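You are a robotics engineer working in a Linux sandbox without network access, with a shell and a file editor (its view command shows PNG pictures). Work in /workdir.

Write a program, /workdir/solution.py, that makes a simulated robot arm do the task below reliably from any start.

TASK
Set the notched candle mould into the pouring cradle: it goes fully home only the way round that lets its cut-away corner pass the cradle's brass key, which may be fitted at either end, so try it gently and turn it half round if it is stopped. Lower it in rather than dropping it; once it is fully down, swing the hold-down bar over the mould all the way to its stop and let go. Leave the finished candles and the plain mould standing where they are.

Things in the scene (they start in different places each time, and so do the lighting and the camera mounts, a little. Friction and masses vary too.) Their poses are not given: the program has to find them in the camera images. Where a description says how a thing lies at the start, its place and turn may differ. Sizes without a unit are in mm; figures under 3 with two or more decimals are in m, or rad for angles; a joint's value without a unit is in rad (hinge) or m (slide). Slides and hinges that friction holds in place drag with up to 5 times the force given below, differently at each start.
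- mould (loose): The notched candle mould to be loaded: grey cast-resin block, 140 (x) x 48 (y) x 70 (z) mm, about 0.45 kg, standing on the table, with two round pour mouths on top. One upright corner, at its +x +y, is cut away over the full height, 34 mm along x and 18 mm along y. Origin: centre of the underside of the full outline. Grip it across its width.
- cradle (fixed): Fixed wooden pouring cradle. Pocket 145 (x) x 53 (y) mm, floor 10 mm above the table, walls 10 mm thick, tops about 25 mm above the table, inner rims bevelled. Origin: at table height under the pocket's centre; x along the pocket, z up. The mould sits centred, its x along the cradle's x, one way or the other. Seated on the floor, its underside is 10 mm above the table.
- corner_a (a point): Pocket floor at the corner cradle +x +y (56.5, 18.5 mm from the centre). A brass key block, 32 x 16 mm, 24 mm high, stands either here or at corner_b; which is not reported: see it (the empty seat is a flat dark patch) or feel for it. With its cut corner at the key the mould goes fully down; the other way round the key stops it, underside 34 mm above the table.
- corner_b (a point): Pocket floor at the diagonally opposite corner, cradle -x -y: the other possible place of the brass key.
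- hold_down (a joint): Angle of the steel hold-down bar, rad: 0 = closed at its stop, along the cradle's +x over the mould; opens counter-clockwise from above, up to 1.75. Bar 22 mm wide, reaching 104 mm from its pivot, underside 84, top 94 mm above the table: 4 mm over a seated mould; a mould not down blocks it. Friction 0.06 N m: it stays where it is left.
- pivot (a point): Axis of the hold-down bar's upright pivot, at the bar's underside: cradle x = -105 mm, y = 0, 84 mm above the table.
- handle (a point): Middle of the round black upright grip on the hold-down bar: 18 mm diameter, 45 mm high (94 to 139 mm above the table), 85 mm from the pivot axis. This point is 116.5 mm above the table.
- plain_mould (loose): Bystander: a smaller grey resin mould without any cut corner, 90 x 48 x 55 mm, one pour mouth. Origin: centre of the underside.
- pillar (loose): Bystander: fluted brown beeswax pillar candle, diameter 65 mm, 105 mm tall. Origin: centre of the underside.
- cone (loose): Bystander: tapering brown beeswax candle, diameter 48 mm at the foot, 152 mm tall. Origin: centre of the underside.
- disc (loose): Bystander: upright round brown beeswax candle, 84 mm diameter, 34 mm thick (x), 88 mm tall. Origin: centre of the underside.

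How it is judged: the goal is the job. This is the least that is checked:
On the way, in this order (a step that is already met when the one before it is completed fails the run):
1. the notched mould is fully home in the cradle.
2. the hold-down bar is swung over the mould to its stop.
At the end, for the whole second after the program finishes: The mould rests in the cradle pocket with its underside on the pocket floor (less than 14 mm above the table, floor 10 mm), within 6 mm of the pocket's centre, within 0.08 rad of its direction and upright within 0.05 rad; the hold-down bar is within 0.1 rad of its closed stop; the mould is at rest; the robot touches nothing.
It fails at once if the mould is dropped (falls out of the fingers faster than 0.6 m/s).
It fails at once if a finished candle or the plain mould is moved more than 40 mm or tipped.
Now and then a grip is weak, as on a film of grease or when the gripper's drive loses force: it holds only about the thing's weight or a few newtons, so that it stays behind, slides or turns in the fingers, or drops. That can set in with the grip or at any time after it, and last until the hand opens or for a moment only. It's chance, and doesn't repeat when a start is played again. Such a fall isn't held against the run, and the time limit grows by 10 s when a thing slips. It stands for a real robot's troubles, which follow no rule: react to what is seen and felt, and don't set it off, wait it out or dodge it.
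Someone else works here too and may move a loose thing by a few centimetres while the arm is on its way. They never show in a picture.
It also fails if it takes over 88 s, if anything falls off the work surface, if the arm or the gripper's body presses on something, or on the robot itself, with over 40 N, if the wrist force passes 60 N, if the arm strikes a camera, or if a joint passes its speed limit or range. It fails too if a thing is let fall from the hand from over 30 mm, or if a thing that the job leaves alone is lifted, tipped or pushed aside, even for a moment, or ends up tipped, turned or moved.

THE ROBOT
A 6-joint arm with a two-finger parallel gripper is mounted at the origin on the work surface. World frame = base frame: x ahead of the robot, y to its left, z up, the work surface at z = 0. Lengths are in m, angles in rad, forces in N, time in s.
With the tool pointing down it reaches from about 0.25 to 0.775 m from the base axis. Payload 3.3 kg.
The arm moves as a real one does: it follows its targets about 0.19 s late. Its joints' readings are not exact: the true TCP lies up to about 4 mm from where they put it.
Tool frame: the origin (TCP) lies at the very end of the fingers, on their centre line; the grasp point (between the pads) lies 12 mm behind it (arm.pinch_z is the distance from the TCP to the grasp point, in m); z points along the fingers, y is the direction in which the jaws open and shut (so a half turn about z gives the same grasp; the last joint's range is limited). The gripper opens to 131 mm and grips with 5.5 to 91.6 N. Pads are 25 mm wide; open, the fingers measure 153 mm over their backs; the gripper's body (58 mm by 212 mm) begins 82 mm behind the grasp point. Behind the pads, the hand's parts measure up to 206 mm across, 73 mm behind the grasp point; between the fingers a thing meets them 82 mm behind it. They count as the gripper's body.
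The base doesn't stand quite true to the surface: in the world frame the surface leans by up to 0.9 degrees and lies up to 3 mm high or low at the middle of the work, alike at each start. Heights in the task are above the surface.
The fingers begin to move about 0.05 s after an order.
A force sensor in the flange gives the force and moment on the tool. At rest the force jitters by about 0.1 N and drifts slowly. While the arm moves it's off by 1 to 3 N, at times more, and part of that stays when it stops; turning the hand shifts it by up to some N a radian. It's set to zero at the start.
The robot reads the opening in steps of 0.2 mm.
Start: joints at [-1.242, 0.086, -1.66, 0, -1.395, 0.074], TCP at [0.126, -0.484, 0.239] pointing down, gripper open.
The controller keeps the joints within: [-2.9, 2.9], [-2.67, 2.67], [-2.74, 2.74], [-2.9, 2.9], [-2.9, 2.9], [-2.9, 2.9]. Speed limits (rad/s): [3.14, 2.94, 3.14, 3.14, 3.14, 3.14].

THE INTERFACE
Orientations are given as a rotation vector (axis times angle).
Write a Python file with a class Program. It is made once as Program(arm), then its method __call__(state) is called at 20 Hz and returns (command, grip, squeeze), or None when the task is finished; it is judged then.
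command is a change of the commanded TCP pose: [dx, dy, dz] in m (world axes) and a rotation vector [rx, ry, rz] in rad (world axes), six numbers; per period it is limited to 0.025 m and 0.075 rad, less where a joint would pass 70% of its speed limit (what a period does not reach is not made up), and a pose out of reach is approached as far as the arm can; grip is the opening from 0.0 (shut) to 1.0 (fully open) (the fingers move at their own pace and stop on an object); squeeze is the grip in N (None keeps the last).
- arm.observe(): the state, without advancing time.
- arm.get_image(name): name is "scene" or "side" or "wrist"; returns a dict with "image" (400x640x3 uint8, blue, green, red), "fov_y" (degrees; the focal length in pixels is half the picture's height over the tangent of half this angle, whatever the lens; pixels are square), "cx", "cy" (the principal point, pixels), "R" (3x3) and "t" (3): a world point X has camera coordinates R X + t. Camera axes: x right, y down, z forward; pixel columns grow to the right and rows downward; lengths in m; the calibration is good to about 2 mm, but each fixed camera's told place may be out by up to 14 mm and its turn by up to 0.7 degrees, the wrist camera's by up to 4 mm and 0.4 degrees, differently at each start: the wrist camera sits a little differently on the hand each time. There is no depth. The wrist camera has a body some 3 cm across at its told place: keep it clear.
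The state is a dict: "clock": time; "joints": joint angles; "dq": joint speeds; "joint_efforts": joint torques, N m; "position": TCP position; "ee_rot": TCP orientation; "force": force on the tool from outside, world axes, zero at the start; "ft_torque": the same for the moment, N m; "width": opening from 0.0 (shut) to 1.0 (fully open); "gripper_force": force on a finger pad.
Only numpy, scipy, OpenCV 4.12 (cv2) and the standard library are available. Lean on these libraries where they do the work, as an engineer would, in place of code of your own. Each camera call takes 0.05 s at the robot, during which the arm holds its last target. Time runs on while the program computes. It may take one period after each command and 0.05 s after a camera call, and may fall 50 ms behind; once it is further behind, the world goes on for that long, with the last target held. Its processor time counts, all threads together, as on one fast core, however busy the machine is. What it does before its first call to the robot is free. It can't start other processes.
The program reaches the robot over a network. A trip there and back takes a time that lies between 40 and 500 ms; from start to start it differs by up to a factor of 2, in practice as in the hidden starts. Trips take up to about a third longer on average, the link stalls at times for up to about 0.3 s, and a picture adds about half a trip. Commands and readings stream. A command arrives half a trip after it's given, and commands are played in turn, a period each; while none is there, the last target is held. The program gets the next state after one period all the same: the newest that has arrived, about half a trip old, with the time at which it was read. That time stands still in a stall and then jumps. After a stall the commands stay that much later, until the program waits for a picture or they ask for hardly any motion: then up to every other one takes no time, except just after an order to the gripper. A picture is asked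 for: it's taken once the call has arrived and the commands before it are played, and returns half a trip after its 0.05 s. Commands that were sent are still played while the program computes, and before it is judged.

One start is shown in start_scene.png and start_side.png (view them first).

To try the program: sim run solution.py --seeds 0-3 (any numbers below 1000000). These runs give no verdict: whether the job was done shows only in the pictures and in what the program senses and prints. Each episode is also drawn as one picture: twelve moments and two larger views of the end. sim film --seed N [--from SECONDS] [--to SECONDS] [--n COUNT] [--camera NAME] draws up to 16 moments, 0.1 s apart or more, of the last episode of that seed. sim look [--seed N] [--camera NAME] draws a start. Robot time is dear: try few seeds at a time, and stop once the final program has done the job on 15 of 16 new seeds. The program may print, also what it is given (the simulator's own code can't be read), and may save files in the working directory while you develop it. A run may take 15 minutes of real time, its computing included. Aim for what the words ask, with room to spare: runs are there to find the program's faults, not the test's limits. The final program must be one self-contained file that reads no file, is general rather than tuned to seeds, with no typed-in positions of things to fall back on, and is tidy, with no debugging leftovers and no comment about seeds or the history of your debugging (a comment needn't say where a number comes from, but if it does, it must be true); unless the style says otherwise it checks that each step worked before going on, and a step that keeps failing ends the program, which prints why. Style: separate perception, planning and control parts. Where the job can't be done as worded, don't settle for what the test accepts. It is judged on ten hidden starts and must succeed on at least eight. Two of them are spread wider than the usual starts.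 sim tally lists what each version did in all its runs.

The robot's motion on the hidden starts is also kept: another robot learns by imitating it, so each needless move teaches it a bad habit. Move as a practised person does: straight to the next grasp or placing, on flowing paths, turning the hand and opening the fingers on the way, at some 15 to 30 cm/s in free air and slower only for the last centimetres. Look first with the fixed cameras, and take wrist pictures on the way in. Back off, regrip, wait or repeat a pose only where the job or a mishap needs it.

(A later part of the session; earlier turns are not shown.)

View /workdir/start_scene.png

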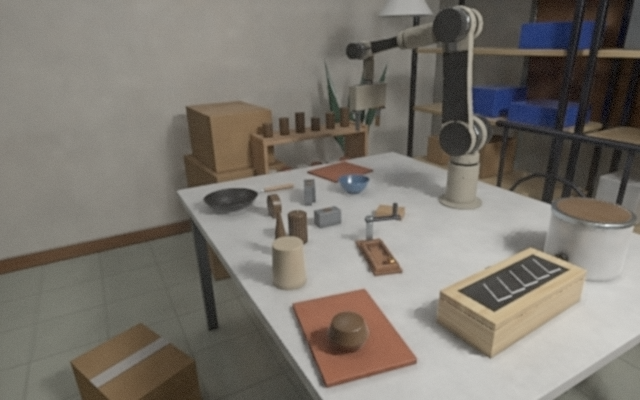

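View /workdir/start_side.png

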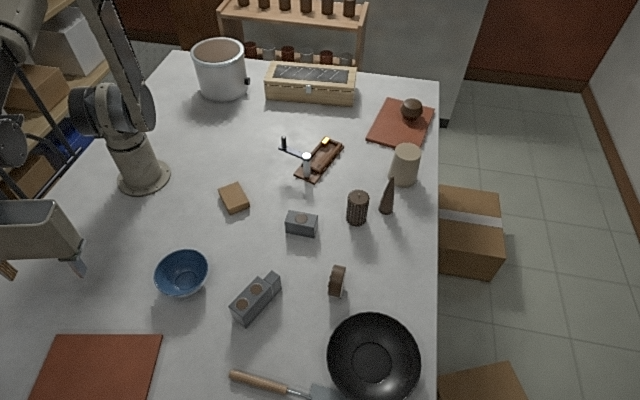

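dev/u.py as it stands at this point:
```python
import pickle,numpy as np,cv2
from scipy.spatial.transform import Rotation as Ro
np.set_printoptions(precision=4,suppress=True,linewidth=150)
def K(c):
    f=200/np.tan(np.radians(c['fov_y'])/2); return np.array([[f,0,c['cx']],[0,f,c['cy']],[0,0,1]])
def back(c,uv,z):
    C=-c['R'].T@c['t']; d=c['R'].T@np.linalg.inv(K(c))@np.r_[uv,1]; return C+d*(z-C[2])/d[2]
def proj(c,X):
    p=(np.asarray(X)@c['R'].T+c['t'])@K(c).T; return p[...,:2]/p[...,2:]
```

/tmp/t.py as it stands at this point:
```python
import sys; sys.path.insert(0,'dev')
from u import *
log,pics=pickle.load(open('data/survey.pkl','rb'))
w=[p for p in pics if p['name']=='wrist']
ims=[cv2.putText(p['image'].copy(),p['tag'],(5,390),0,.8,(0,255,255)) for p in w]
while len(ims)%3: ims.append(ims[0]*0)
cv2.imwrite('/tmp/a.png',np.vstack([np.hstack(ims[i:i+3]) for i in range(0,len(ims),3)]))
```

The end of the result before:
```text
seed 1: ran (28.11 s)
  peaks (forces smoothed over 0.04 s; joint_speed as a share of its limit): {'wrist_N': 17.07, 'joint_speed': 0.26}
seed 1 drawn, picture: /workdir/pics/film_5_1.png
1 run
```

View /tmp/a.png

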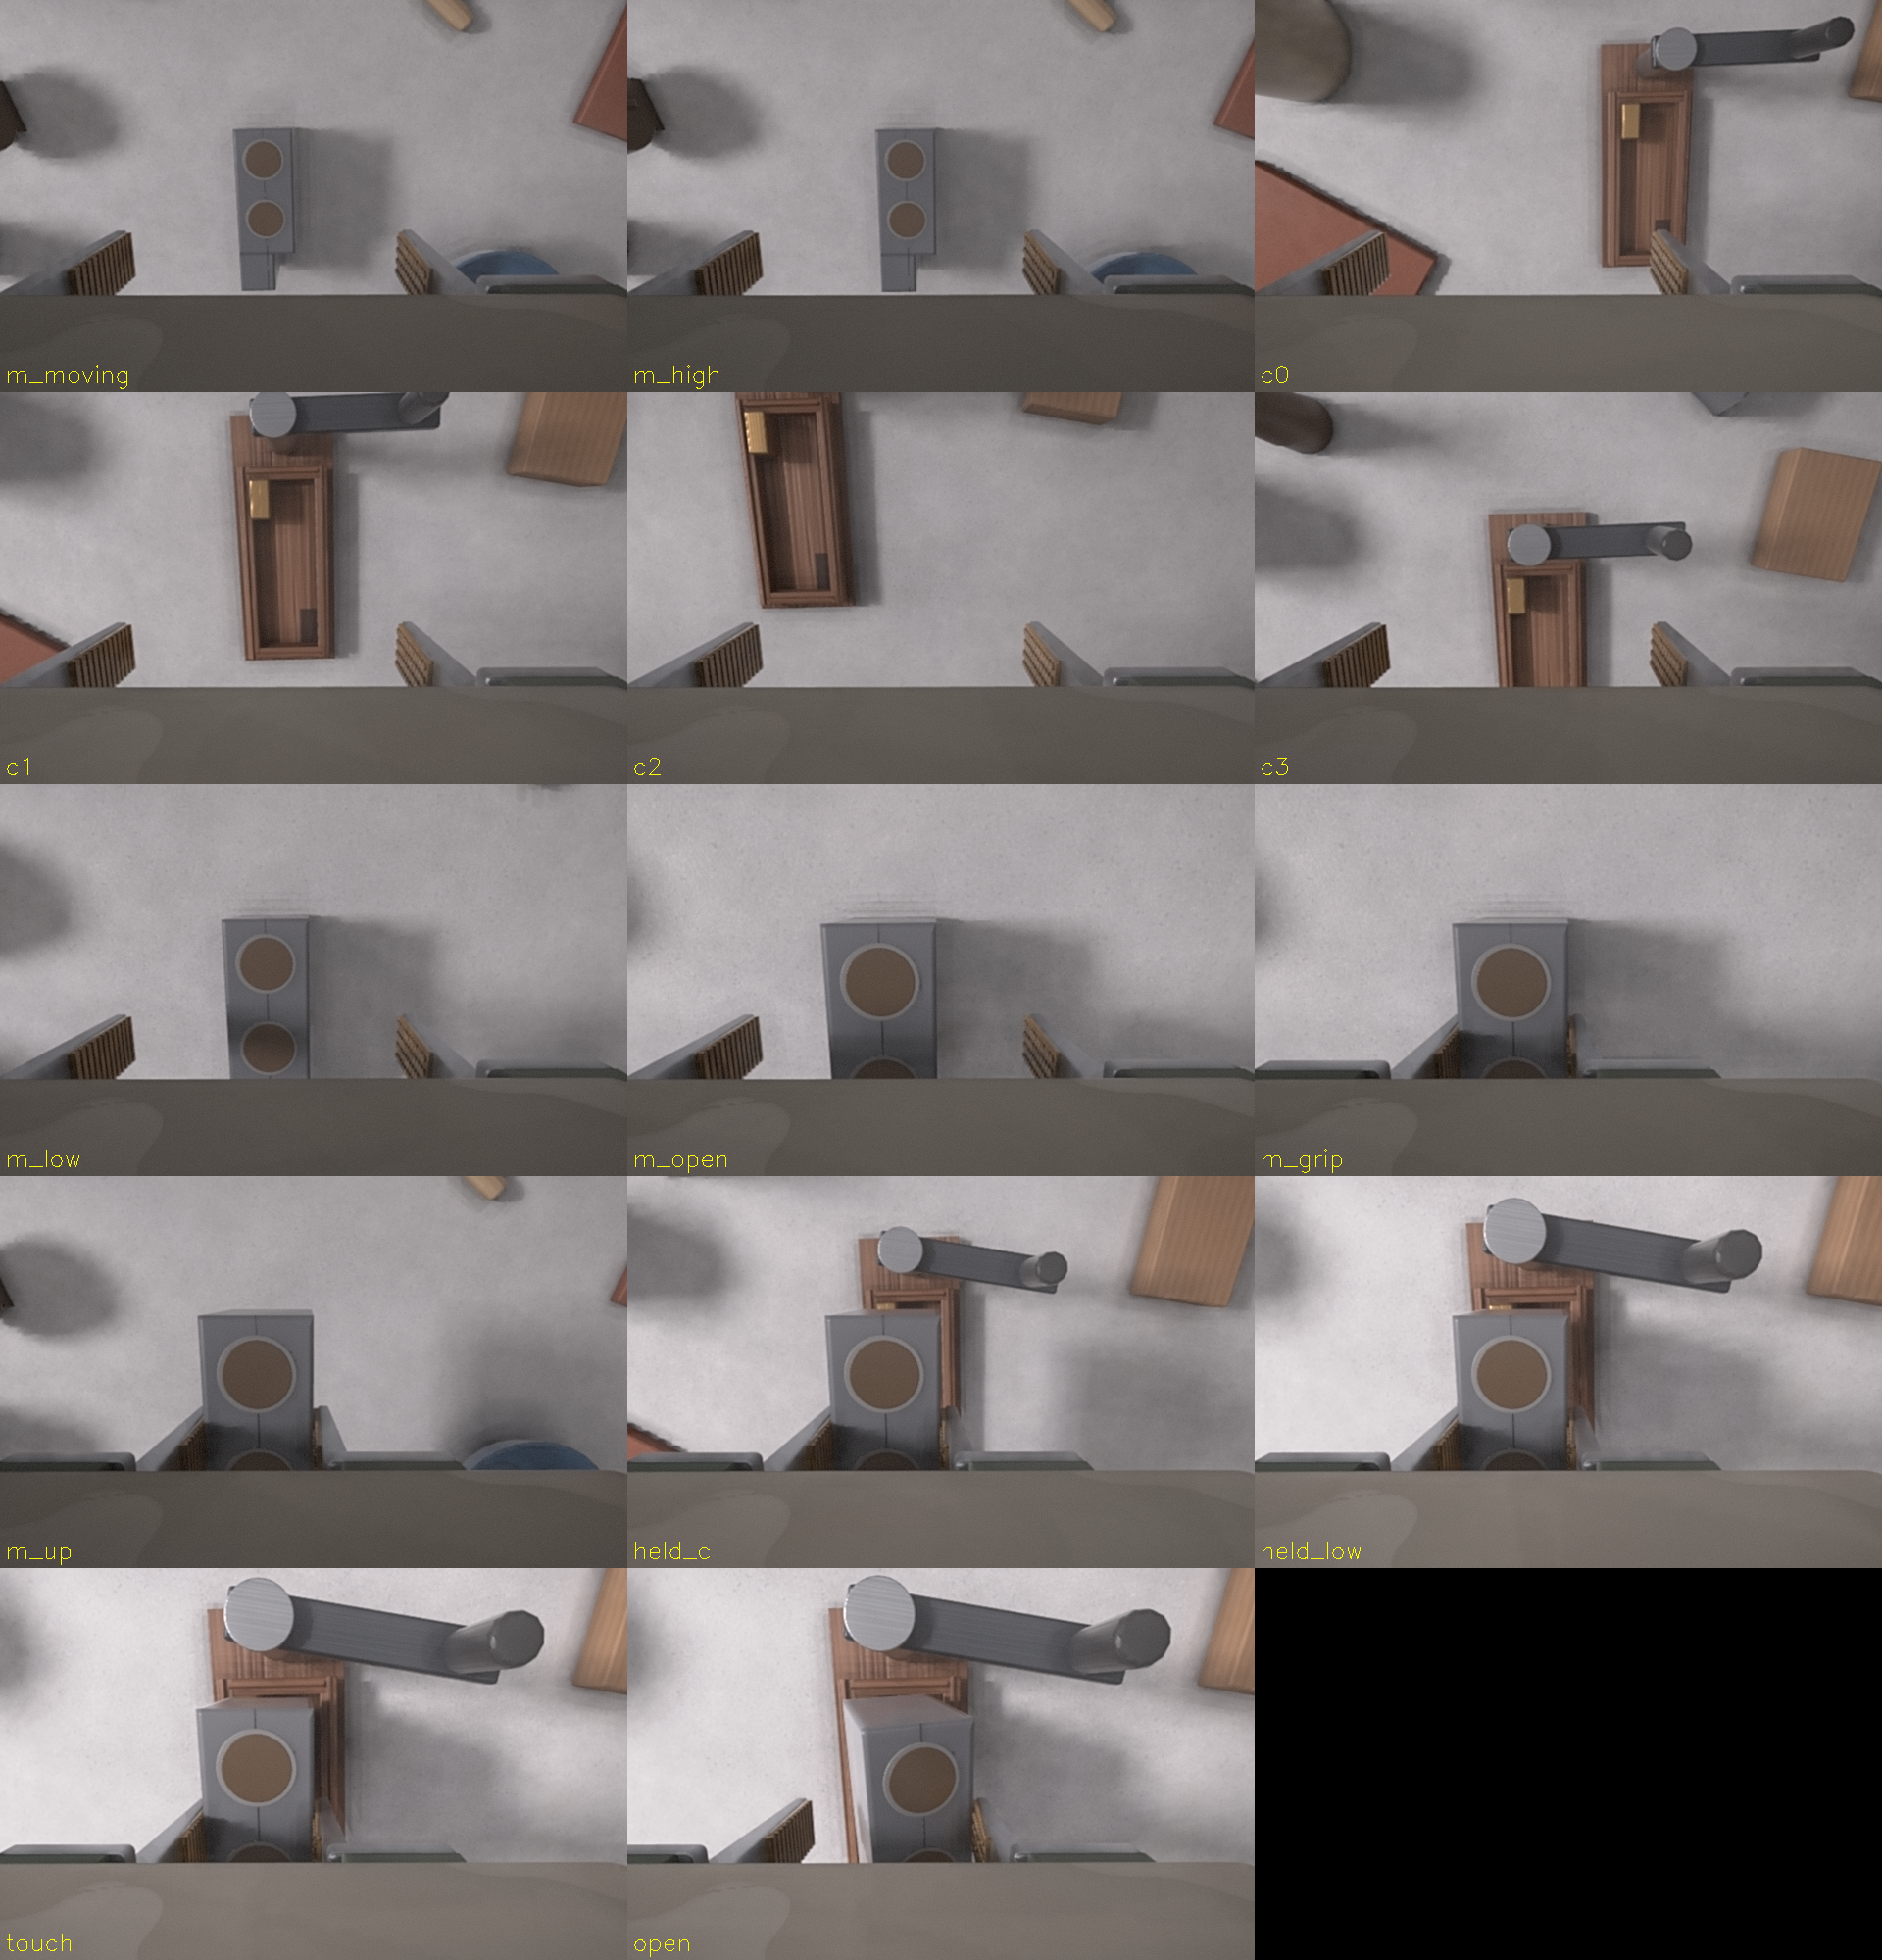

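```bash
cd /workdir; cat > /tmp/t.py <<'E'
import sys; sys.path.insert(0,'dev')
from u import *
log,pics=pickle.load(open('data/survey.pkl','rb'))
P={p['tag']:p for p in pics if p['name']=='wrist'}
def crop(t,x,y,w=150,h=300,s=4):
    im=cv2.resize(P[t]['image'][y:y+h,x:x+w],None,fx=s,fy=s,interpolation=cv2.INTER_CUBIC)
    return cv2.convertScaleAbs(im,alpha=1.5)
cv2.imwrite('/tmp/a.png',np.hstack([crop('c0',330,0),crop('c1',215,0),crop('c2',100,0)]))
for i,l in enumerate(log):
    if i<46 and i%3==0 or 290<i<345 or i>465: print(i,round(l['clock'],3),l['cmd'],l['position'],l['force'].round(1),l['ft_torque'].round(2),round(l['width'],3),round(l['gripper_force'],1),l['grip'])
for p in pics: print(p['tag'],p['st']['clock'],p['cmd'][0],p['st']['position'],p['st']['joints'], list(p)[:7])
E
python3 /tmp/t.py
```

View /tmp/a.png

```text
0 0.0 [ 0.1267 -0.4833  0.238 ] [ 0.126  -0.4836  0.2381] [0. 0. 0.] [0.01 0.01 0.  ] 1.0 0.0 1.0
3 0.483 [ 0.1372 -0.4781  0.237 ] [ 0.126  -0.4836  0.2381] [ 0.  -0.1 -0. ] [ 0.   -0.   -0.01] 1.0 0.0 1.0
6 0.633 [ 0.1585 -0.4675  0.235 ] [ 0.1269 -0.4834  0.2384] [-0.7  0.1 -0.7] [-0.03  0.06 -0.01] 1.0 0.0 1.0
9 0.783 [ 0.1886 -0.4526  0.2321] [ 0.1372 -0.4796  0.2392] [-0.8  0.4 -0.4] [-0.05  0.05 -0.  ] 1.0 0.0 1.0
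12 0.933 [ 0.2255 -0.4343  0.2286] [ 0.1574 -0.469   0.2364] [-1.9  0.3 -0.9] [-0.    0.05 -0.01] 1.0 0.0 1.0
15 1.083 [ 0.2671 -0.4137  0.2247] [ 0.1861 -0.4549  0.2337] [-1.5  0.3  1. ] [-0.01  0.04  0.02] 1.0 0.0 1.0
18 1.233 [ 0.3115 -0.3918  0.2205] [ 0.2217 -0.4376  0.2307] [-0.7  1.1 -0.3] [-0.    0.03 -0.01] 1.0 0.0 1.0
21 1.383 [ 0.3565 -0.3695  0.2162] [ 0.262  -0.4172  0.2288] [1.9 1.4 1.8] [-0.01  0.01  0.01] 1.0 0.0 1.0
24 1.533 [ 0.4001 -0.3478  0.212 ] [ 0.3041 -0.3942  0.2229] [-0.4  2.1  0.2] [0.02 0.02 0.02] 1.0 0.0 1.0
27 1.683 [ 0.4404 -0.3279  0.2082] [ 0.3485 -0.3724  0.2189] [-0.2  1.  -0.2] [ 0.02 -0.    0.02] 1.0 0.0 1.0
30 1.833 [ 0.4752 -0.3106  0.2049] [ 0.3919 -0.3509  0.215 ] [0.7 1.6 2.4] [ 0.02 -0.02 -0.  ] 1.0 0.0 1.0
33 1.983 [ 0.5026 -0.2971  0.2023] [ 0.4322 -0.3308  0.2112] [0.4 1.  0.7] [ 0.02 -0.03  0.02] 1.0 0.0 1.0
36 2.133 [ 0.5206 -0.2882  0.2006] [ 0.4682 -0.3135  0.2078] [-0.7  3.5 -0.6] [ 0.03 -0.04  0.01] 1.0 0.0 1.0
39 2.283 [ 0.527 -0.285  0.2  ] [ 0.4977 -0.2999  0.205 ] [2.4 2.1 1.1] [ 0.03 -0.07  0.  ] 1.0 0.0 1.0
42 2.625 [ 0.527 -0.285  0.2  ] [ 0.5252 -0.286   0.2005] [ 1.2  2.  -0.1] [ 0.02 -0.03  0.02] 1.0 0.0 1.0
45 2.775 [ 0.527 -0.285  0.2  ] [ 0.5264 -0.2855  0.2007] [ 0.5  1.6 -0.2] [0.02 0.01 0.02] 1.0 0.0 1.0
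291 16.417 [ 0.527 -0.285  0.048] [ 0.5272 -0.2853  0.0484] [1.4 1.4 3.4] [ 0.09 -0.19  0.04] 0.365 30.0 0
292 16.467 [ 0.527 -0.285  0.048] [ 0.5272 -0.2853  0.0484] [1.4 1.3 3.5] [ 0.1  -0.2   0.04] 0.365 30.0 0
293 16.517 [ 0.527 -0.285  0.048] [ 0.5272 -0.2853  0.0484] [1.2 1.2 3.4] [ 0.1  -0.2   0.04] 0.365 30.0 0
294 16.567 [ 0.527  -0.285   0.0491] [ 0.5272 -0.2853  0.0484] [1.2 1.2 3.5] [ 0.1  -0.21  0.04] 0.365 30.0 0
295 16.808 [ 0.527  -0.285   0.0522] [ 0.5272 -0.2853  0.0484] [1.2 1.4 3.5] [ 0.1  -0.2   0.03] 0.365 30.0 0
296 16.858 [ 0.527 -0.285  0.057] [ 0.5272 -0.2853  0.0484] [1.2 1.3 3.4] [ 0.1  -0.21  0.03] 0.365 30.0 0
297 16.908 [ 0.527  -0.285   0.0634] [ 0.5272 -0.2853  0.0484] [1.2 1.2 3.3] [ 0.1  -0.2   0.04] 0.365 30.0 0
298 16.958 [ 0.527 -0.285  0.071] [ 0.5272 -0.2853  0.0484] [1.4 1.2 3.4] [ 0.08 -0.2   0.03] 0.365 30.0 0
299 17.008 [ 0.527  -0.285   0.0796] [ 0.5272 -0.2853  0.0484] [1.2 1.2 3.5] [ 0.11 -0.21  0.03] 0.365 30.0 0
300 17.058 [ 0.527 -0.285  0.089] [ 0.527  -0.2852  0.0484] [ 2.5  0.  -0.1] [-0.11 -0.4   0.  ] 0.365 30.0 0
301 17.108 [ 0.527  -0.285   0.0989] [ 0.5252 -0.2844  0.0491] [ 1.8  1.3 -4.7] [-0.04 -0.1   0.02] 0.365 30.0 0
302 17.158 [ 0.527 -0.285  0.109] [ 0.5231 -0.2834  0.0517] [ 1.   2.7 -5.5] [0.02 0.09 0.02] 0.365 30.0 0
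303 17.208 [ 0.527  -0.285   0.1191] [ 0.5225 -0.2831  0.0571] [-0.   2.8 -7.1] [0.03 0.09 0.04] 0.365 30.0 0
304 17.258 [ 0.527 -0.285  0.129] [ 0.5233 -0.2835  0.065 ] [ 0.3  0.2 -6.1] [-0.    0.01  0.02] 0.365 30.0 0
305 17.308 [ 0.527  -0.285   0.1384] [ 0.5247 -0.2841  0.0746] [ 2.5  1.  -6.5] [-0.01 -0.03  0.03] 0.365 30.0 0
306 17.358 [ 0.527 -0.285  0.147] [ 0.5259 -0.2847  0.0847] [ 2.   0.1 -5.9] [-0.   -0.06  0.03] 0.365 30.0 0
307 17.408 [ 0.527  -0.285   0.1546] [ 0.5265 -0.285   0.0948] [ 0.8  0.3 -4.3] [-0.02 -0.04  0.01] 0.365 30.0 0
308 17.458 [ 0.527 -0.285  0.161] [ 0.5267 -0.2851  0.1047] [ 2.   1.4 -2.7] [-0.02 -0.03  0.03] 0.365 30.0 0
309 17.508 [ 0.527  -0.285   0.1658] [ 0.5268 -0.2851  0.1143] [ 1.6  0.8 -4.9] [-0.02 -0.01  0.02] 0.365 30.0 0
310 17.558 [ 0.527  -0.285   0.1689] [ 0.5268 -0.2851  0.1238] [ 1.5  2.7 -4.6] [-0.01 -0.    0.03] 0.365 30.0 0
311 17.608 [ 0.527 -0.285  0.17 ] [ 0.5269 -0.2852  0.133 ] [-0.5  1.5 -3.6] [-0.01  0.01  0.02] 0.365 30.0 0
312 17.658 [ 0.527 -0.285  0.17 ] [ 0.527  -0.2852  0.1416] [ 0.2  1.8 -3.7] [-0.01 -0.01  0.03] 0.365 30.0 0
313 17.708 [ 0.527 -0.285  0.17 ] [ 0.5272 -0.2853  0.1493] [ 2.   3.3 -3.9] [-0.01 -0.01  0.01] 0.365 30.0 0
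314 17.758 [ 0.527 -0.285  0.17 ] [ 0.5273 -0.2853  0.1559] [ 0.9  1.9 -2.6] [0.   0.01 0.02] 0.365 30.0 0
315 17.808 [ 0.527 -0.285  0.17 ] [ 0.5274 -0.2854  0.1612] [ 1.1  1.3 -2.6] [-0.01 -0.02  0.02] 0.365 30.0 0
316 17.858 [ 0.527 -0.285  0.17 ] [ 0.5275 -0.2854  0.1649] [ 2.8  1.8 -2. ] [-0.01 -0.02  0.04] 0.365 30.0 0
317 17.908 [ 0.527 -0.285  0.17 ] [ 0.5274 -0.2854  0.167 ] [ 1.4  1.5 -3.4] [-0.01 -0.01  0.03] 0.365 30.0 0
318 17.958 [ 0.527 -0.285  0.17 ] [ 0.5272 -0.2853  0.1681] [ 0.9  1.6 -4.1] [-0.01 -0.01  0.01] 0.365 30.0 0
319 18.008 [ 0.527 -0.285  0.17 ] [ 0.5269 -0.2852  0.1686] [ 0.7  1.5 -4. ] [ 0.   -0.    0.02] 0.365 30.0 0
320 18.058 [ 0.527 -0.285  0.17 ] [ 0.5267 -0.2851  0.1688] [ 1.2  1.6 -4.2] [-0.    0.01  0.02] 0.365 30.0 0
321 18.108 [ 0.527 -0.285  0.17 ] [ 0.5266 -0.285   0.1689] [ 1.2  1.5 -4.1] [-0.   -0.    0.01] 0.365 30.0 0
322 18.158 [ 0.527 -0.285  0.17 ] [ 0.5266 -0.285   0.1692] [ 1.1  1.  -3.9] [-0.02 -0.01  0.03] 0.365 30.0 0
323 18.208 [ 0.527 -0.285  0.17 ] [ 0.5267 -0.2851  0.1694] [ 1.1  1.  -3.9] [-0.01 -0.01  0.01] 0.365 30.0 0
324 18.258 [ 0.527  -0.2841  0.17  ] [ 0.5268 -0.2851  0.1696] [ 1.6  0.9 -3.7] [-0.02 -0.    0.03] 0.365 30.0 0
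325 18.5 [ 0.5271 -0.2816  0.17  ] [ 0.527  -0.2852  0.1702] [ 0.7  0.9 -3.5] [-0.01 -0.    0.02] 0.365 30.0 0
326 18.55 [ 0.5272 -0.2774  0.17  ] [ 0.527  -0.2852  0.1703] [ 0.8  1.  -3.7] [-0.02 -0.01  0.03] 0.365 30.0 0
327 18.6 [ 0.5273 -0.2718  0.17  ] [ 0.527  -0.2852  0.1703] [ 0.8  1.  -3.8] [-0.01 -0.01  0.01] 0.365 30.0 0
328 18.65 [ 0.5274 -0.2647  0.17  ] [ 0.527  -0.2852  0.1704] [ 1.   1.  -3.9] [-0.02 -0.    0.03] 0.365 30.0 0
329 18.7 [ 0.5276 -0.2563  0.17  ] [ 0.527  -0.2852  0.1707] [ 1.3  1.  -4. ] [-0.01 -0.    0.01] 0.365 30.0 0
330 18.75 [ 0.5278 -0.2467  0.17  ] [ 0.5273 -0.2851  0.1715] [ 1.2 -0.3 -3.7] [-0.12  0.02  0.03] 0.365 30.0 0
331 18.8 [ 0.528  -0.2359  0.17  ] [ 0.5277 -0.2834  0.1724] [ 2.1 -0.3 -3.4] [-0.19 -0.04  0.03] 0.365 30.0 0
332 18.85 [ 0.5283 -0.2241  0.17  ] [ 0.5276 -0.2797  0.1727] [ 2.3  0.1 -2.7] [-0.18 -0.06  0.01] 0.365 30.0 0
333 18.9 [ 0.5286 -0.2112  0.17  ] [ 0.527  -0.2739  0.1724] [ 1.1 -1.1 -2.5] [-0.14  0.02  0.02] 0.365 30.0 0
334 18.95 [ 0.5289 -0.1975  0.17  ] [ 0.5266 -0.2667  0.1718] [ 1.6 -0.2 -4.3] [-0.13  0.03  0.02] 0.365 30.0 0
335 19.0 [ 0.5292 -0.183   0.17  ] [ 0.5269 -0.2584  0.1713] [ 0.7  0.9 -4.9] [-0.09 -0.04  0.03] 0.365 30.0 0
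336 19.05 [ 0.5295 -0.1678  0.17  ] [ 0.5271 -0.249   0.1711] [ 0.8  0.5 -4.8] [-0.1  -0.01  0.02] 0.365 30.0 0
337 19.1 [ 0.5298 -0.152   0.17  ] [ 0.5274 -0.2387  0.1711] [ 0.9  1.  -4.3] [-0.1  -0.01  0.03] 0.365 30.0 0
338 19.15 [ 0.5302 -0.1357  0.17  ] [ 0.5278 -0.2275  0.1713] [ 0.6 -1.4 -5.7] [-0.1  -0.01  0.01] 0.365 30.0 0
339 19.2 [ 0.5305 -0.1189  0.17  ] [ 0.5282 -0.2152  0.1714] [ 0.5 -0.6 -3.6] [-0.11 -0.02  0.02] 0.365 30.0 0
340 19.25 [ 0.5309 -0.1017  0.17  ] [ 0.5286 -0.2021  0.1714] [ 2.9  0.2 -3.3] [-0.09 -0.01  0.04] 0.365 30.0 0
341 19.3 [ 0.5313 -0.0843  0.17  ] [ 0.529  -0.1881  0.1715] [ 0.9 -0.3 -5. ] [-0.08 -0.01  0.02] 0.365 30.0 0
342 19.35 [ 0.5316 -0.0667  0.17  ] [ 0.5294 -0.1734  0.1716] [ 1.   0.2 -4.5] [-0.07 -0.01  0.03] 0.365 30.0 0
343 19.4 [ 0.532 -0.049  0.17 ] [ 0.5298 -0.1581  0.1716] [ 2.  -1.6 -4. ] [-0.07 -0.01  0.02] 0.365 30.0 0
344 19.45 [ 0.5324 -0.0313  0.17  ] [ 0.5302 -0.1421  0.1716] [ 1.3 -0.6 -2.9] [-0.07 -0.01  0.02] 0.365 30.0 0
start 0.1417 [ 0.126  -0.4836  0.2381] [ 0.126  -0.4836  0.2381] [-1.242   0.0865 -1.6608  0.0001 -1.3952  0.074 ] ['image', 'fov_y', 'cx', 'cy', 'R', 't', 'tag']
start 0.3333 [ 0.126  -0.4836  0.2381] [ 0.126  -0.4836  0.2381] [-1.242   0.0865 -1.6608  0.0001 -1.3952  0.074 ] ['image', 'fov_y', 'cx', 'cy', 'R', 't', 'tag']
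m_moving 2.525 [ 0.527 -0.285  0.2  ] [ 0.5226 -0.2874  0.2011] [-0.4409  0.3452 -1.4352  0.0001 -1.3587  0.6088] ['image', 'fov_y', 'cx', 'cy', 'R', 't', 'tag']
m_high 3.2167 [ 0.527 -0.285  0.2  ] [ 0.527  -0.2853  0.2005] [-0.4342  0.354  -1.4252 -0.0005 -1.3616  0.6133] ['image', 'fov_y', 'cx', 'cy', 'R', 't', 'tag']
c0 5.9083 [0.625  0.2385 0.2   ] [0.6251 0.2378 0.2006] [ 0.4193  0.5365 -1.1763 -0.001  -1.4287  1.6591] ['image', 'fov_y', 'cx', 'cy', 'R', 't', 'tag']
c1 7.5 [0.5272 0.2154 0.17  ] [0.5274 0.2151 0.1703] [ 0.4527  0.3006 -1.5593 -0.001  -1.2823  1.6923] ['image', 'fov_y', 'cx', 'cy', 'R', 't', 'tag']
c2 9.0917 [0.4164 0.2301 0.17  ] [0.4167 0.2297 0.1703] [ 0.5823  0.0695 -1.8274 -0.001  -1.2452  1.8222] ['image', 'fov_y', 'cx', 'cy', 'R', 't', 'tag']
c3 10.6833 [0.5533 0.1397 0.17  ] [0.5532 0.1399 0.1707] [ 0.3131  0.3015 -1.5574 -0.001  -1.282   1.5519] ['image', 'fov_y', 'cx', 'cy', 'R', 't', 'tag']
m_low 13.875 [ 0.527 -0.285  0.1  ] [ 0.5274 -0.2855  0.1015] [-0.434   0.4304 -1.5436 -0.001  -1.1655  0.6133] ['image', 'fov_y', 'cx', 'cy', 'R', 't', 'tag']
m_open 15.0667 [ 0.527 -0.285  0.048] [ 0.5273 -0.2853  0.0491] [-0.434   0.4891 -1.5843 -0.0005 -1.0667  0.6133] ['image', 'fov_y', 'cx', 'cy', 'R', 't', 'tag']
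m_grip 16.7583 [ 0.527 -0.285  0.048] [ 0.5272 -0.2853  0.0484] [-0.4341  0.4899 -1.5847 -0.0004 -1.0659  0.6133] ['image', 'fov_y', 'cx', 'cy', 'R', 't', 'tag']
m_up 18.45 [ 0.527 -0.285  0.17 ] [ 0.5269 -0.2852  0.1702] [-0.4341  0.3727 -1.4669 -0.0004 -1.3017  0.6133] ['image', 'fov_y', 'cx', 'cy', 'R', 't', 'tag']
held_c 21.1417 [0.537 0.187 0.17 ] [0.537  0.1865 0.1705] [ 0.3997  0.297  -1.5633 -0.0007 -1.2811  1.6397] ['image', 'fov_y', 'cx', 'cy', 'R', 't', 'tag']
held_c 21.325 [0.537 0.187 0.17 ] [0.537  0.1867 0.1704] [ 0.4001  0.2974 -1.563  -0.0007 -1.2812  1.6397] ['image', 'fov_y', 'cx', 'cy', 'R', 't', 'tag']
held_c 21.5167 [0.537 0.187 0.17 ] [0.537  0.1868 0.1704] [ 0.4003  0.2975 -1.5629 -0.0007 -1.2813  1.6397] ['image', 'fov_y', 'cx', 'cy', 'R', 't', 'tag']
held_low 22.9083 [0.537 0.187 0.1  ] [0.5372 0.1869 0.1009] [ 0.4003  0.3599 -1.6401 -0.0007 -1.1409  1.6399] ['image', 'fov_y', 'cx', 'cy', 'R', 't', 'tag']
held_low 23.1 [0.537 0.187 0.1  ] [0.5371 0.1867 0.1004] [ 0.4003  0.3605 -1.6404 -0.0011 -1.1408  1.6399] ['image', 'fov_y', 'cx', 'cy', 'R', 't', 'tag']
held_low 23.2833 [0.537 0.187 0.1  ] [0.5371 0.1867 0.1004] [ 0.4003  0.3605 -1.6404 -0.0011 -1.1408  1.6399] ['image', 'fov_y', 'cx', 'cy', 'R', 't', 'tag']
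touch 25.775 [0.537 0.187 0.079] [0.5388 0.1879 0.0826] [ 0.401   0.3811 -1.6548 -0.0012 -1.1009  1.64  ] ['image', 'fov_y', 'cx', 'cy', 'R', 't', 'tag']
open 26.7667 [0.537 0.187 0.079] [0.5367 0.187  0.0791] [ 0.401   0.3843 -1.659  -0.0011 -1.0991  1.64  ] ['image', 'fov_y', 'cx', 'cy', 'R', 't', 'tag']
```

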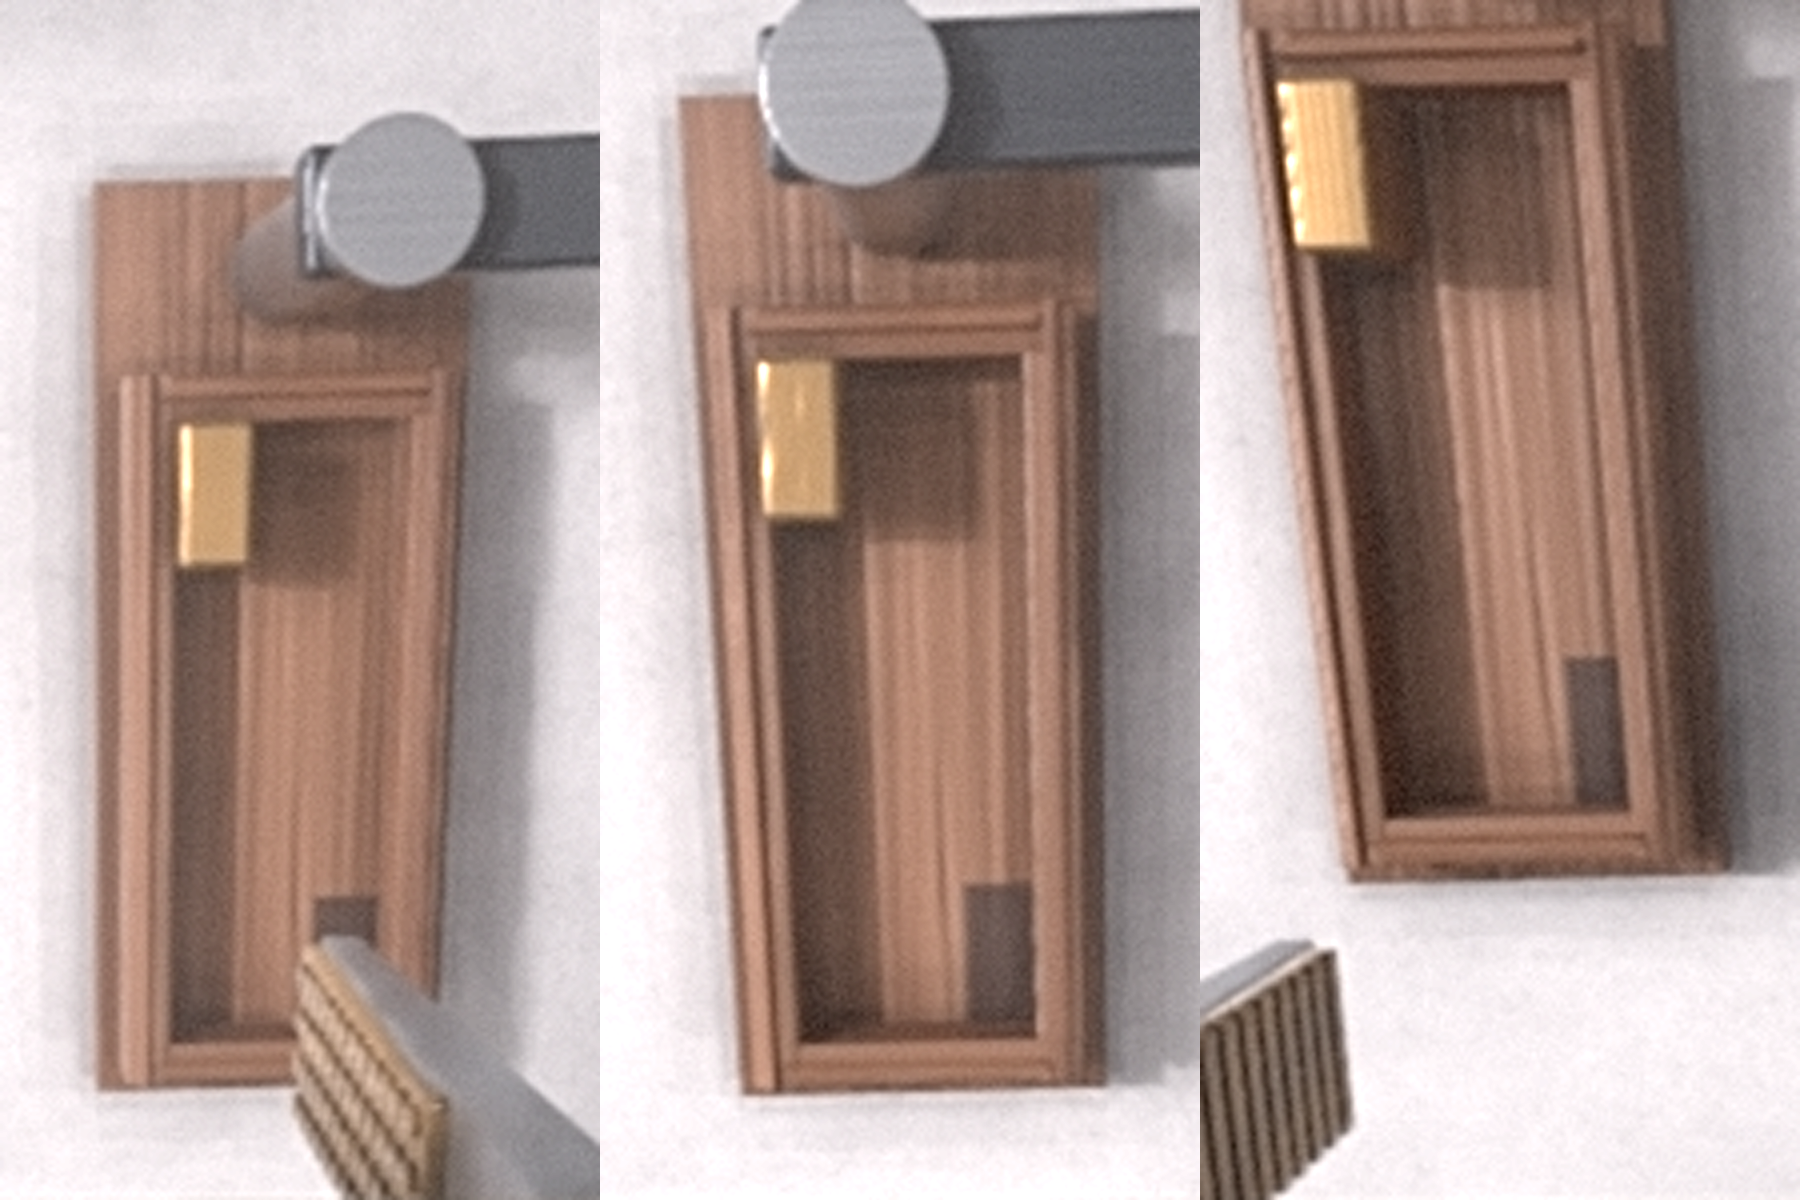

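```bash
cd /workdir; cat > /tmp/t.py <<'E'
import sys; sys.path.insert(0,'dev')
from u import *
log,pics=pickle.load(open('data/survey.pkl','rb'))
P={p['tag']:p for p in pics if p['name']=='wrist'}
off={'c0':(330,0),'c1':(215,600),'c2':(100,1200)}
def tri(obs):
    A=np.zeros((3,3));b=np.zeros(3)
    for t,(u,v) in obs.items():
        c=P[t];uv=(off[t][0]+(u-off[t][1]+.5)/4-.5,(v+.5)/4-.5)
        C=-c['R'].T@c['t'];d=back(c,uv,0)-C;d/=np.linalg.norm(d);M=np.eye(3)-np.outer(d,d);A+=M;b+=M@C
    return np.linalg.solve(A,b)
pts=dict(A={'c0':(94,183),'c1':(680,96)},B={'c0':(98,1090),'c1':(744,1095),'c2':(1348,882)},C={'c1':(1106,1086),'c2':(1730,872)},
cap={'c0':(400,200),'c1':(853,90)},k1={'c0':(249,425),'c1':(836,361),'c2':(1358,81)},k2={'c0':(246,565),'c1':(839,517),'c2':(1371,248)},
patch={'c0':(314,898),'c1':(966,885),'c2':(1566,660)},i1={'c0':(411,418),'c1':(1023,352),'c2':(1568,82)},i2={'c1':(1036,1038),'c2':(1630,815)},i3={'c0':(170,1042),'c1':(798,1043),'c2':(1385,821)})
X={k:tri(v) for k,v in pts.items()}
ex=X['B']-X['A'];ex[2]=0;ex/=np.linalg.norm(ex);ey=np.cross([0,0,1],ex)
o=(X['i1']+X['i3'])/2;o[2]=0;print(o,np.arctan2(ex[1],ex[0]))
for k,v in X.items():print(k,np.array([(v-o)@ex,(v-o)@ey,v[2]])*1000)
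def rect(t,o,a,z,W=.26,H=.12,s=4000):
    e=np.array([np.cos(a),np.sin(a),0]);f=np.array([-e[1],e[0],0])
    u,v=np.meshgrid(np.arange(-W/2,W/2,1/s),-np.arange(-H/2,H/2,1/s))
    p=proj(P[t],o+u[...,None]*e+v[...,None]*f+[0,0,z]).astype(np.float32)
    im=cv2.convertScaleAbs(cv2.remap(P[t]['image'],p[...,0],p[...,1],cv2.INTER_CUBIC),alpha=1.5)
    im[::40,::40]=255;im[1::40,::40]=255;im[::40,1::40]=255
    cv2.drawMarker(im,(int(W*s/2),int(H*s/2)),(0,255,0))
    return im
a=np.arctan2(ex[1],ex[0]);M=np.array([.527,-.285,0])
cv2.imwrite('/tmp/a.png',np.hstack([np.vstack([rect(t,o,a,.025) for t in('c0','c1','c3')]),np.vstack([rect(t,M,np.radians(120),.07,W=.18) for t in('m_high','m_low','m_grip')])]))
for i,l in enumerate(log):
    if 262<i<278 or i>425: print(i,round(l['clock'],3),l['cmd'],l['position'],l['force'].round(1),l['ft_torque'].round(2),round(l['width'],3),round(l['gripper_force'],1),l['grip'])
E
python3 /tmp/t.py
```

View /tmp/a.png

```text
[0.5327 0.1996 0.    ] 1.9288027615001149
A [-124.98    -41.9268   12.8267]
B [ 89.1864 -41.9268  15.9329]
C [89.9115 42.577  12.4638]
cap [-104.9513    0.2776  104.7039]
k1 [-71.3292 -10.7559  36.5942]
k2 [-41.4604 -11.3373  38.1877]
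patch [40.8925 11.1015 14.9724]
i1 [-72.2338  26.3232  28.5322]
i2 [72.3034 25.9571 28.399 ]
i3 [ 72.2338 -26.3232  29.0218]
263 14.825 [ 0.527 -0.285  0.048] [ 0.5266 -0.285   0.0499] [1.5 1.4 0.2] [0.01 0.   0.04] 1.0 0.0 1.0
264 14.875 [ 0.527 -0.285  0.048] [ 0.5268 -0.2851  0.0493] [1.3 1.8 0.1] [ 0.01 -0.01  0.03] 1.0 0.0 0
265 15.117 [ 0.527 -0.285  0.048] [ 0.5273 -0.2853  0.049 ] [0.6 1.4 0.4] [-0.    0.01  0.02] 1.0 0.0 0
266 15.167 [ 0.527 -0.285  0.048] [ 0.5273 -0.2853  0.049 ] [0.7 1.3 0.4] [-0.   -0.01  0.02] 1.0 0.0 0
267 15.217 [ 0.527 -0.285  0.048] [ 0.5273 -0.2853  0.0489] [0.8 1.4 0.3] [-0.   -0.    0.02] 0.997 0.0 0
268 15.267 [ 0.527 -0.285  0.048] [ 0.5272 -0.2853  0.0488] [0.7 1.7 0.2] [ 0.01 -0.01  0.01] 0.951 0.0 0
269 15.317 [ 0.527 -0.285  0.048] [ 0.5272 -0.2853  0.0486] [ 1.1  1.7 -0.3] [ 0.01 -0.01  0.02] 0.876 0.0 0
270 15.367 [ 0.527 -0.285  0.048] [ 0.5271 -0.2852  0.0485] [1.2 1.1 0.3] [ 0.01 -0.    0.03] 0.793 0.0 0
271 15.417 [ 0.527 -0.285  0.048] [ 0.5271 -0.2852  0.0484] [1.2 1.2 0.2] [ 0.01 -0.01  0.04] 0.705 0.0 0
272 15.467 [ 0.527 -0.285  0.048] [ 0.527  -0.2852  0.0484] [1.2 1.2 0.2] [ 0.01 -0.    0.  ] 0.616 0.0 0
273 15.517 [ 0.527 -0.285  0.048] [ 0.527  -0.2852  0.0484] [1.3 1.3 0.1] [-0.01 -0.01  0.03] 0.527 0.0 0
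274 15.567 [ 0.527 -0.285  0.048] [ 0.5271 -0.2852  0.0484] [1.1 1.3 0.1] [ 0.01 -0.01  0.03] 0.439 0.0 0
275 15.617 [ 0.527 -0.285  0.048] [ 0.5271 -0.2852  0.0484] [-3.1  2.   6.2] [0.28 0.39 0.05] 0.365 30.0 0
276 15.667 [ 0.527 -0.285  0.048] [ 0.5272 -0.2853  0.0484] [1.3 1.  3.1] [ 0.02 -0.18  0.04] 0.365 30.0 0
277 15.717 [ 0.527 -0.285  0.048] [ 0.5272 -0.2853  0.0484] [1.6 1.3 3.4] [ 0.1  -0.2   0.05] 0.365 30.0 0
426 24.683 [0.537  0.187  0.0797] [0.5371 0.1867 0.0846] [ 0.9  1.2 -3.2] [-0.02  0.01  0.  ] 0.365 30.0 0
427 24.733 [0.537 0.187 0.079] [0.5371 0.1867 0.0839] [-0.2  1.7  1.5] [-0.03  0.08  0.01] 0.365 30.0 0
428 24.783 [0.537 0.187 0.079] [0.5372 0.1868 0.0838] [-2.4  2.  11.3] [-0.2   0.4  -0.06] 0.365 30.0 0
429 24.833 [0.537 0.187 0.079] [0.5374 0.1869 0.0838] [-2.5  0.8 10.8] [-0.42  0.41 -0.05] 0.365 30.0 0
430 24.883 [0.537 0.187 0.079] [0.5378 0.1871 0.0836] [-2.3  1.2 12.6] [-0.19  0.43 -0.04] 0.365 30.0 0
431 24.933 [0.537 0.187 0.079] [0.5382 0.1873 0.0834] [-2.2  2.5 13.9] [ 0.01  0.44 -0.01] 0.365 30.0 0
432 24.983 [0.537 0.187 0.079] [0.5385 0.1875 0.0831] [-2.5  2.5 14.4] [ 0.07  0.44 -0.02] 0.365 30.0 0
433 25.033 [0.537 0.187 0.079] [0.5387 0.1877 0.0829] [-2.4  2.9 15.2] [ 0.12  0.47 -0.02] 0.365 30.0 0
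434 25.083 [0.537 0.187 0.079] [0.5388 0.1878 0.0828] [-2.3  3.3 15.7] [ 0.15  0.49 -0.01] 0.365 30.0 0
435 25.133 [0.537 0.187 0.079] [0.5388 0.1879 0.0827] [-2.9  3.3 16.3] [ 0.1   0.55 -0.02] 0.365 30.0 0
436 25.183 [0.537 0.187 0.079] [0.5389 0.1879 0.0826] [-3.1  3.2 16.6] [ 0.12  0.59 -0.02] 0.365 30.0 0
437 25.233 [0.537 0.187 0.079] [0.5389 0.1879 0.0826] [-3.   3.  16.6] [ 0.06  0.58 -0.02] 0.365 30.0 0
438 25.283 [0.537 0.187 0.079] [0.5389 0.1879 0.0826] [-2.7  3.  16.8] [ 0.09  0.57 -0.02] 0.365 30.0 0
439 25.333 [0.537 0.187 0.079] [0.5388 0.1879 0.0826] [-2.9  3.1 16.9] [ 0.08  0.58 -0.03] 0.365 30.0 0
440 25.383 [0.537 0.187 0.079] [0.5388 0.1879 0.0826] [-3.   3.  16.9] [ 0.09  0.57 -0.02] 0.365 30.0 0
441 25.433 [0.537 0.187 0.079] [0.5388 0.1879 0.0826] [-2.9  3.1 17. ] [ 0.09  0.58 -0.02] 0.365 30.0 0
442 25.483 [0.537 0.187 0.079] [0.5388 0.1879 0.0826] [-3.   3.  16.8] [ 0.09  0.59 -0.03] 0.365 30.0 0
443 25.533 [0.537 0.187 0.079] [0.5388 0.1879 0.0826] [-2.8  3.1 16.8] [ 0.09  0.58 -0.01] 0.365 30.0 0
444 25.583 [0.537 0.187 0.079] [0.5389 0.1879 0.0826] [-3.1  3.3 16.9] [ 0.08  0.6  -0.03] 0.365 30.0 0.6
445 25.825 [0.537 0.187 0.079] [0.5388 0.1879 0.0826] [-3.   3.  16.9] [ 0.08  0.57 -0.02] 0.365 30.0 0.6
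446 25.875 [0.537 0.187 0.079] [0.5389 0.1879 0.0826] [-2.9  3.3 16.9] [ 0.09  0.58 -0.04] 0.365 30.0 0.6
447 25.925 [0.537 0.187 0.079] [0.5389 0.1879 0.0826] [2.2 2.6 3.1] [ 0.16 -0.08  0.02] 0.367 0.0 0.6
448 25.975 [0.537 0.187 0.079] [0.5386 0.1878 0.0816] [ 1.3  0.8 -0.6] [-0.    0.03  0.02] 0.415 0.1 0.6
449 26.025 [0.537 0.187 0.079] [0.5377 0.1874 0.0805] [ 0.4 -0.3 -0.9] [-0.06  0.13  0.02] 0.488 0.3 0.6
450 26.075 [0.537 0.187 0.079] [0.537  0.1871 0.0796] [ 0.5 -0.4 -0.9] [-0.07  0.13  0.02] 0.558 0.4 0.6
451 26.125 [0.537 0.187 0.079] [0.5367 0.187  0.0792] [-0.3  0.1 -1.2] [-0.04  0.15  0.01] 0.585 0.4 0.6
452 26.175 [0.537 0.187 0.079] [0.5367 0.187  0.0791] [-0.4  0.3 -0.9] [-0.03  0.12  0.02] 0.595 0.3 0.6
453 26.225 [0.537 0.187 0.079] [0.5367 0.187  0.0791] [-0.5  0.3 -0.8] [-0.03  0.1  -0.  ] 0.598 0.3 0.6
454 26.275 [0.537 0.187 0.079] [0.5367 0.187  0.0791] [-0.2  0.3 -0.7] [-0.04  0.11  0.01] 0.599 0.3 0.6
455 26.325 [0.537 0.187 0.079] [0.5367 0.187  0.0791] [-0.2  0.3 -0.8] [-0.05  0.12  0.02] 0.599 0.3 0.6
456 26.375 [0.537 0.187 0.079] [0.5367 0.187  0.0791] [-0.3  0.2 -0.9] [-0.03  0.12  0.01] 0.599 0.3 0.6
457 26.425 [0.537 0.187 0.079] [0.5367 0.187  0.0791] [-0.4  0.2 -0.9] [-0.03  0.11  0.  ] 0.599 0.3 0.6
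458 26.475 [0.537 0.187 0.079] [0.5367 0.187  0.0791] [-0.3  0.4 -0.8] [-0.04  0.11  0.01] 0.599 0.3 0.6
459 26.525 [0.537 0.187 0.079] [0.5367 0.187  0.0791] [-0.5  0.4 -0.9] [-0.02  0.11  0.01] 0.599 0.3 0.6
460 26.575 [0.537 0.187 0.079] [0.5367 0.187  0.0791] [-0.4  0.1 -0.9] [-0.05  0.11  0.  ] 0.599 0.3 0.6
```

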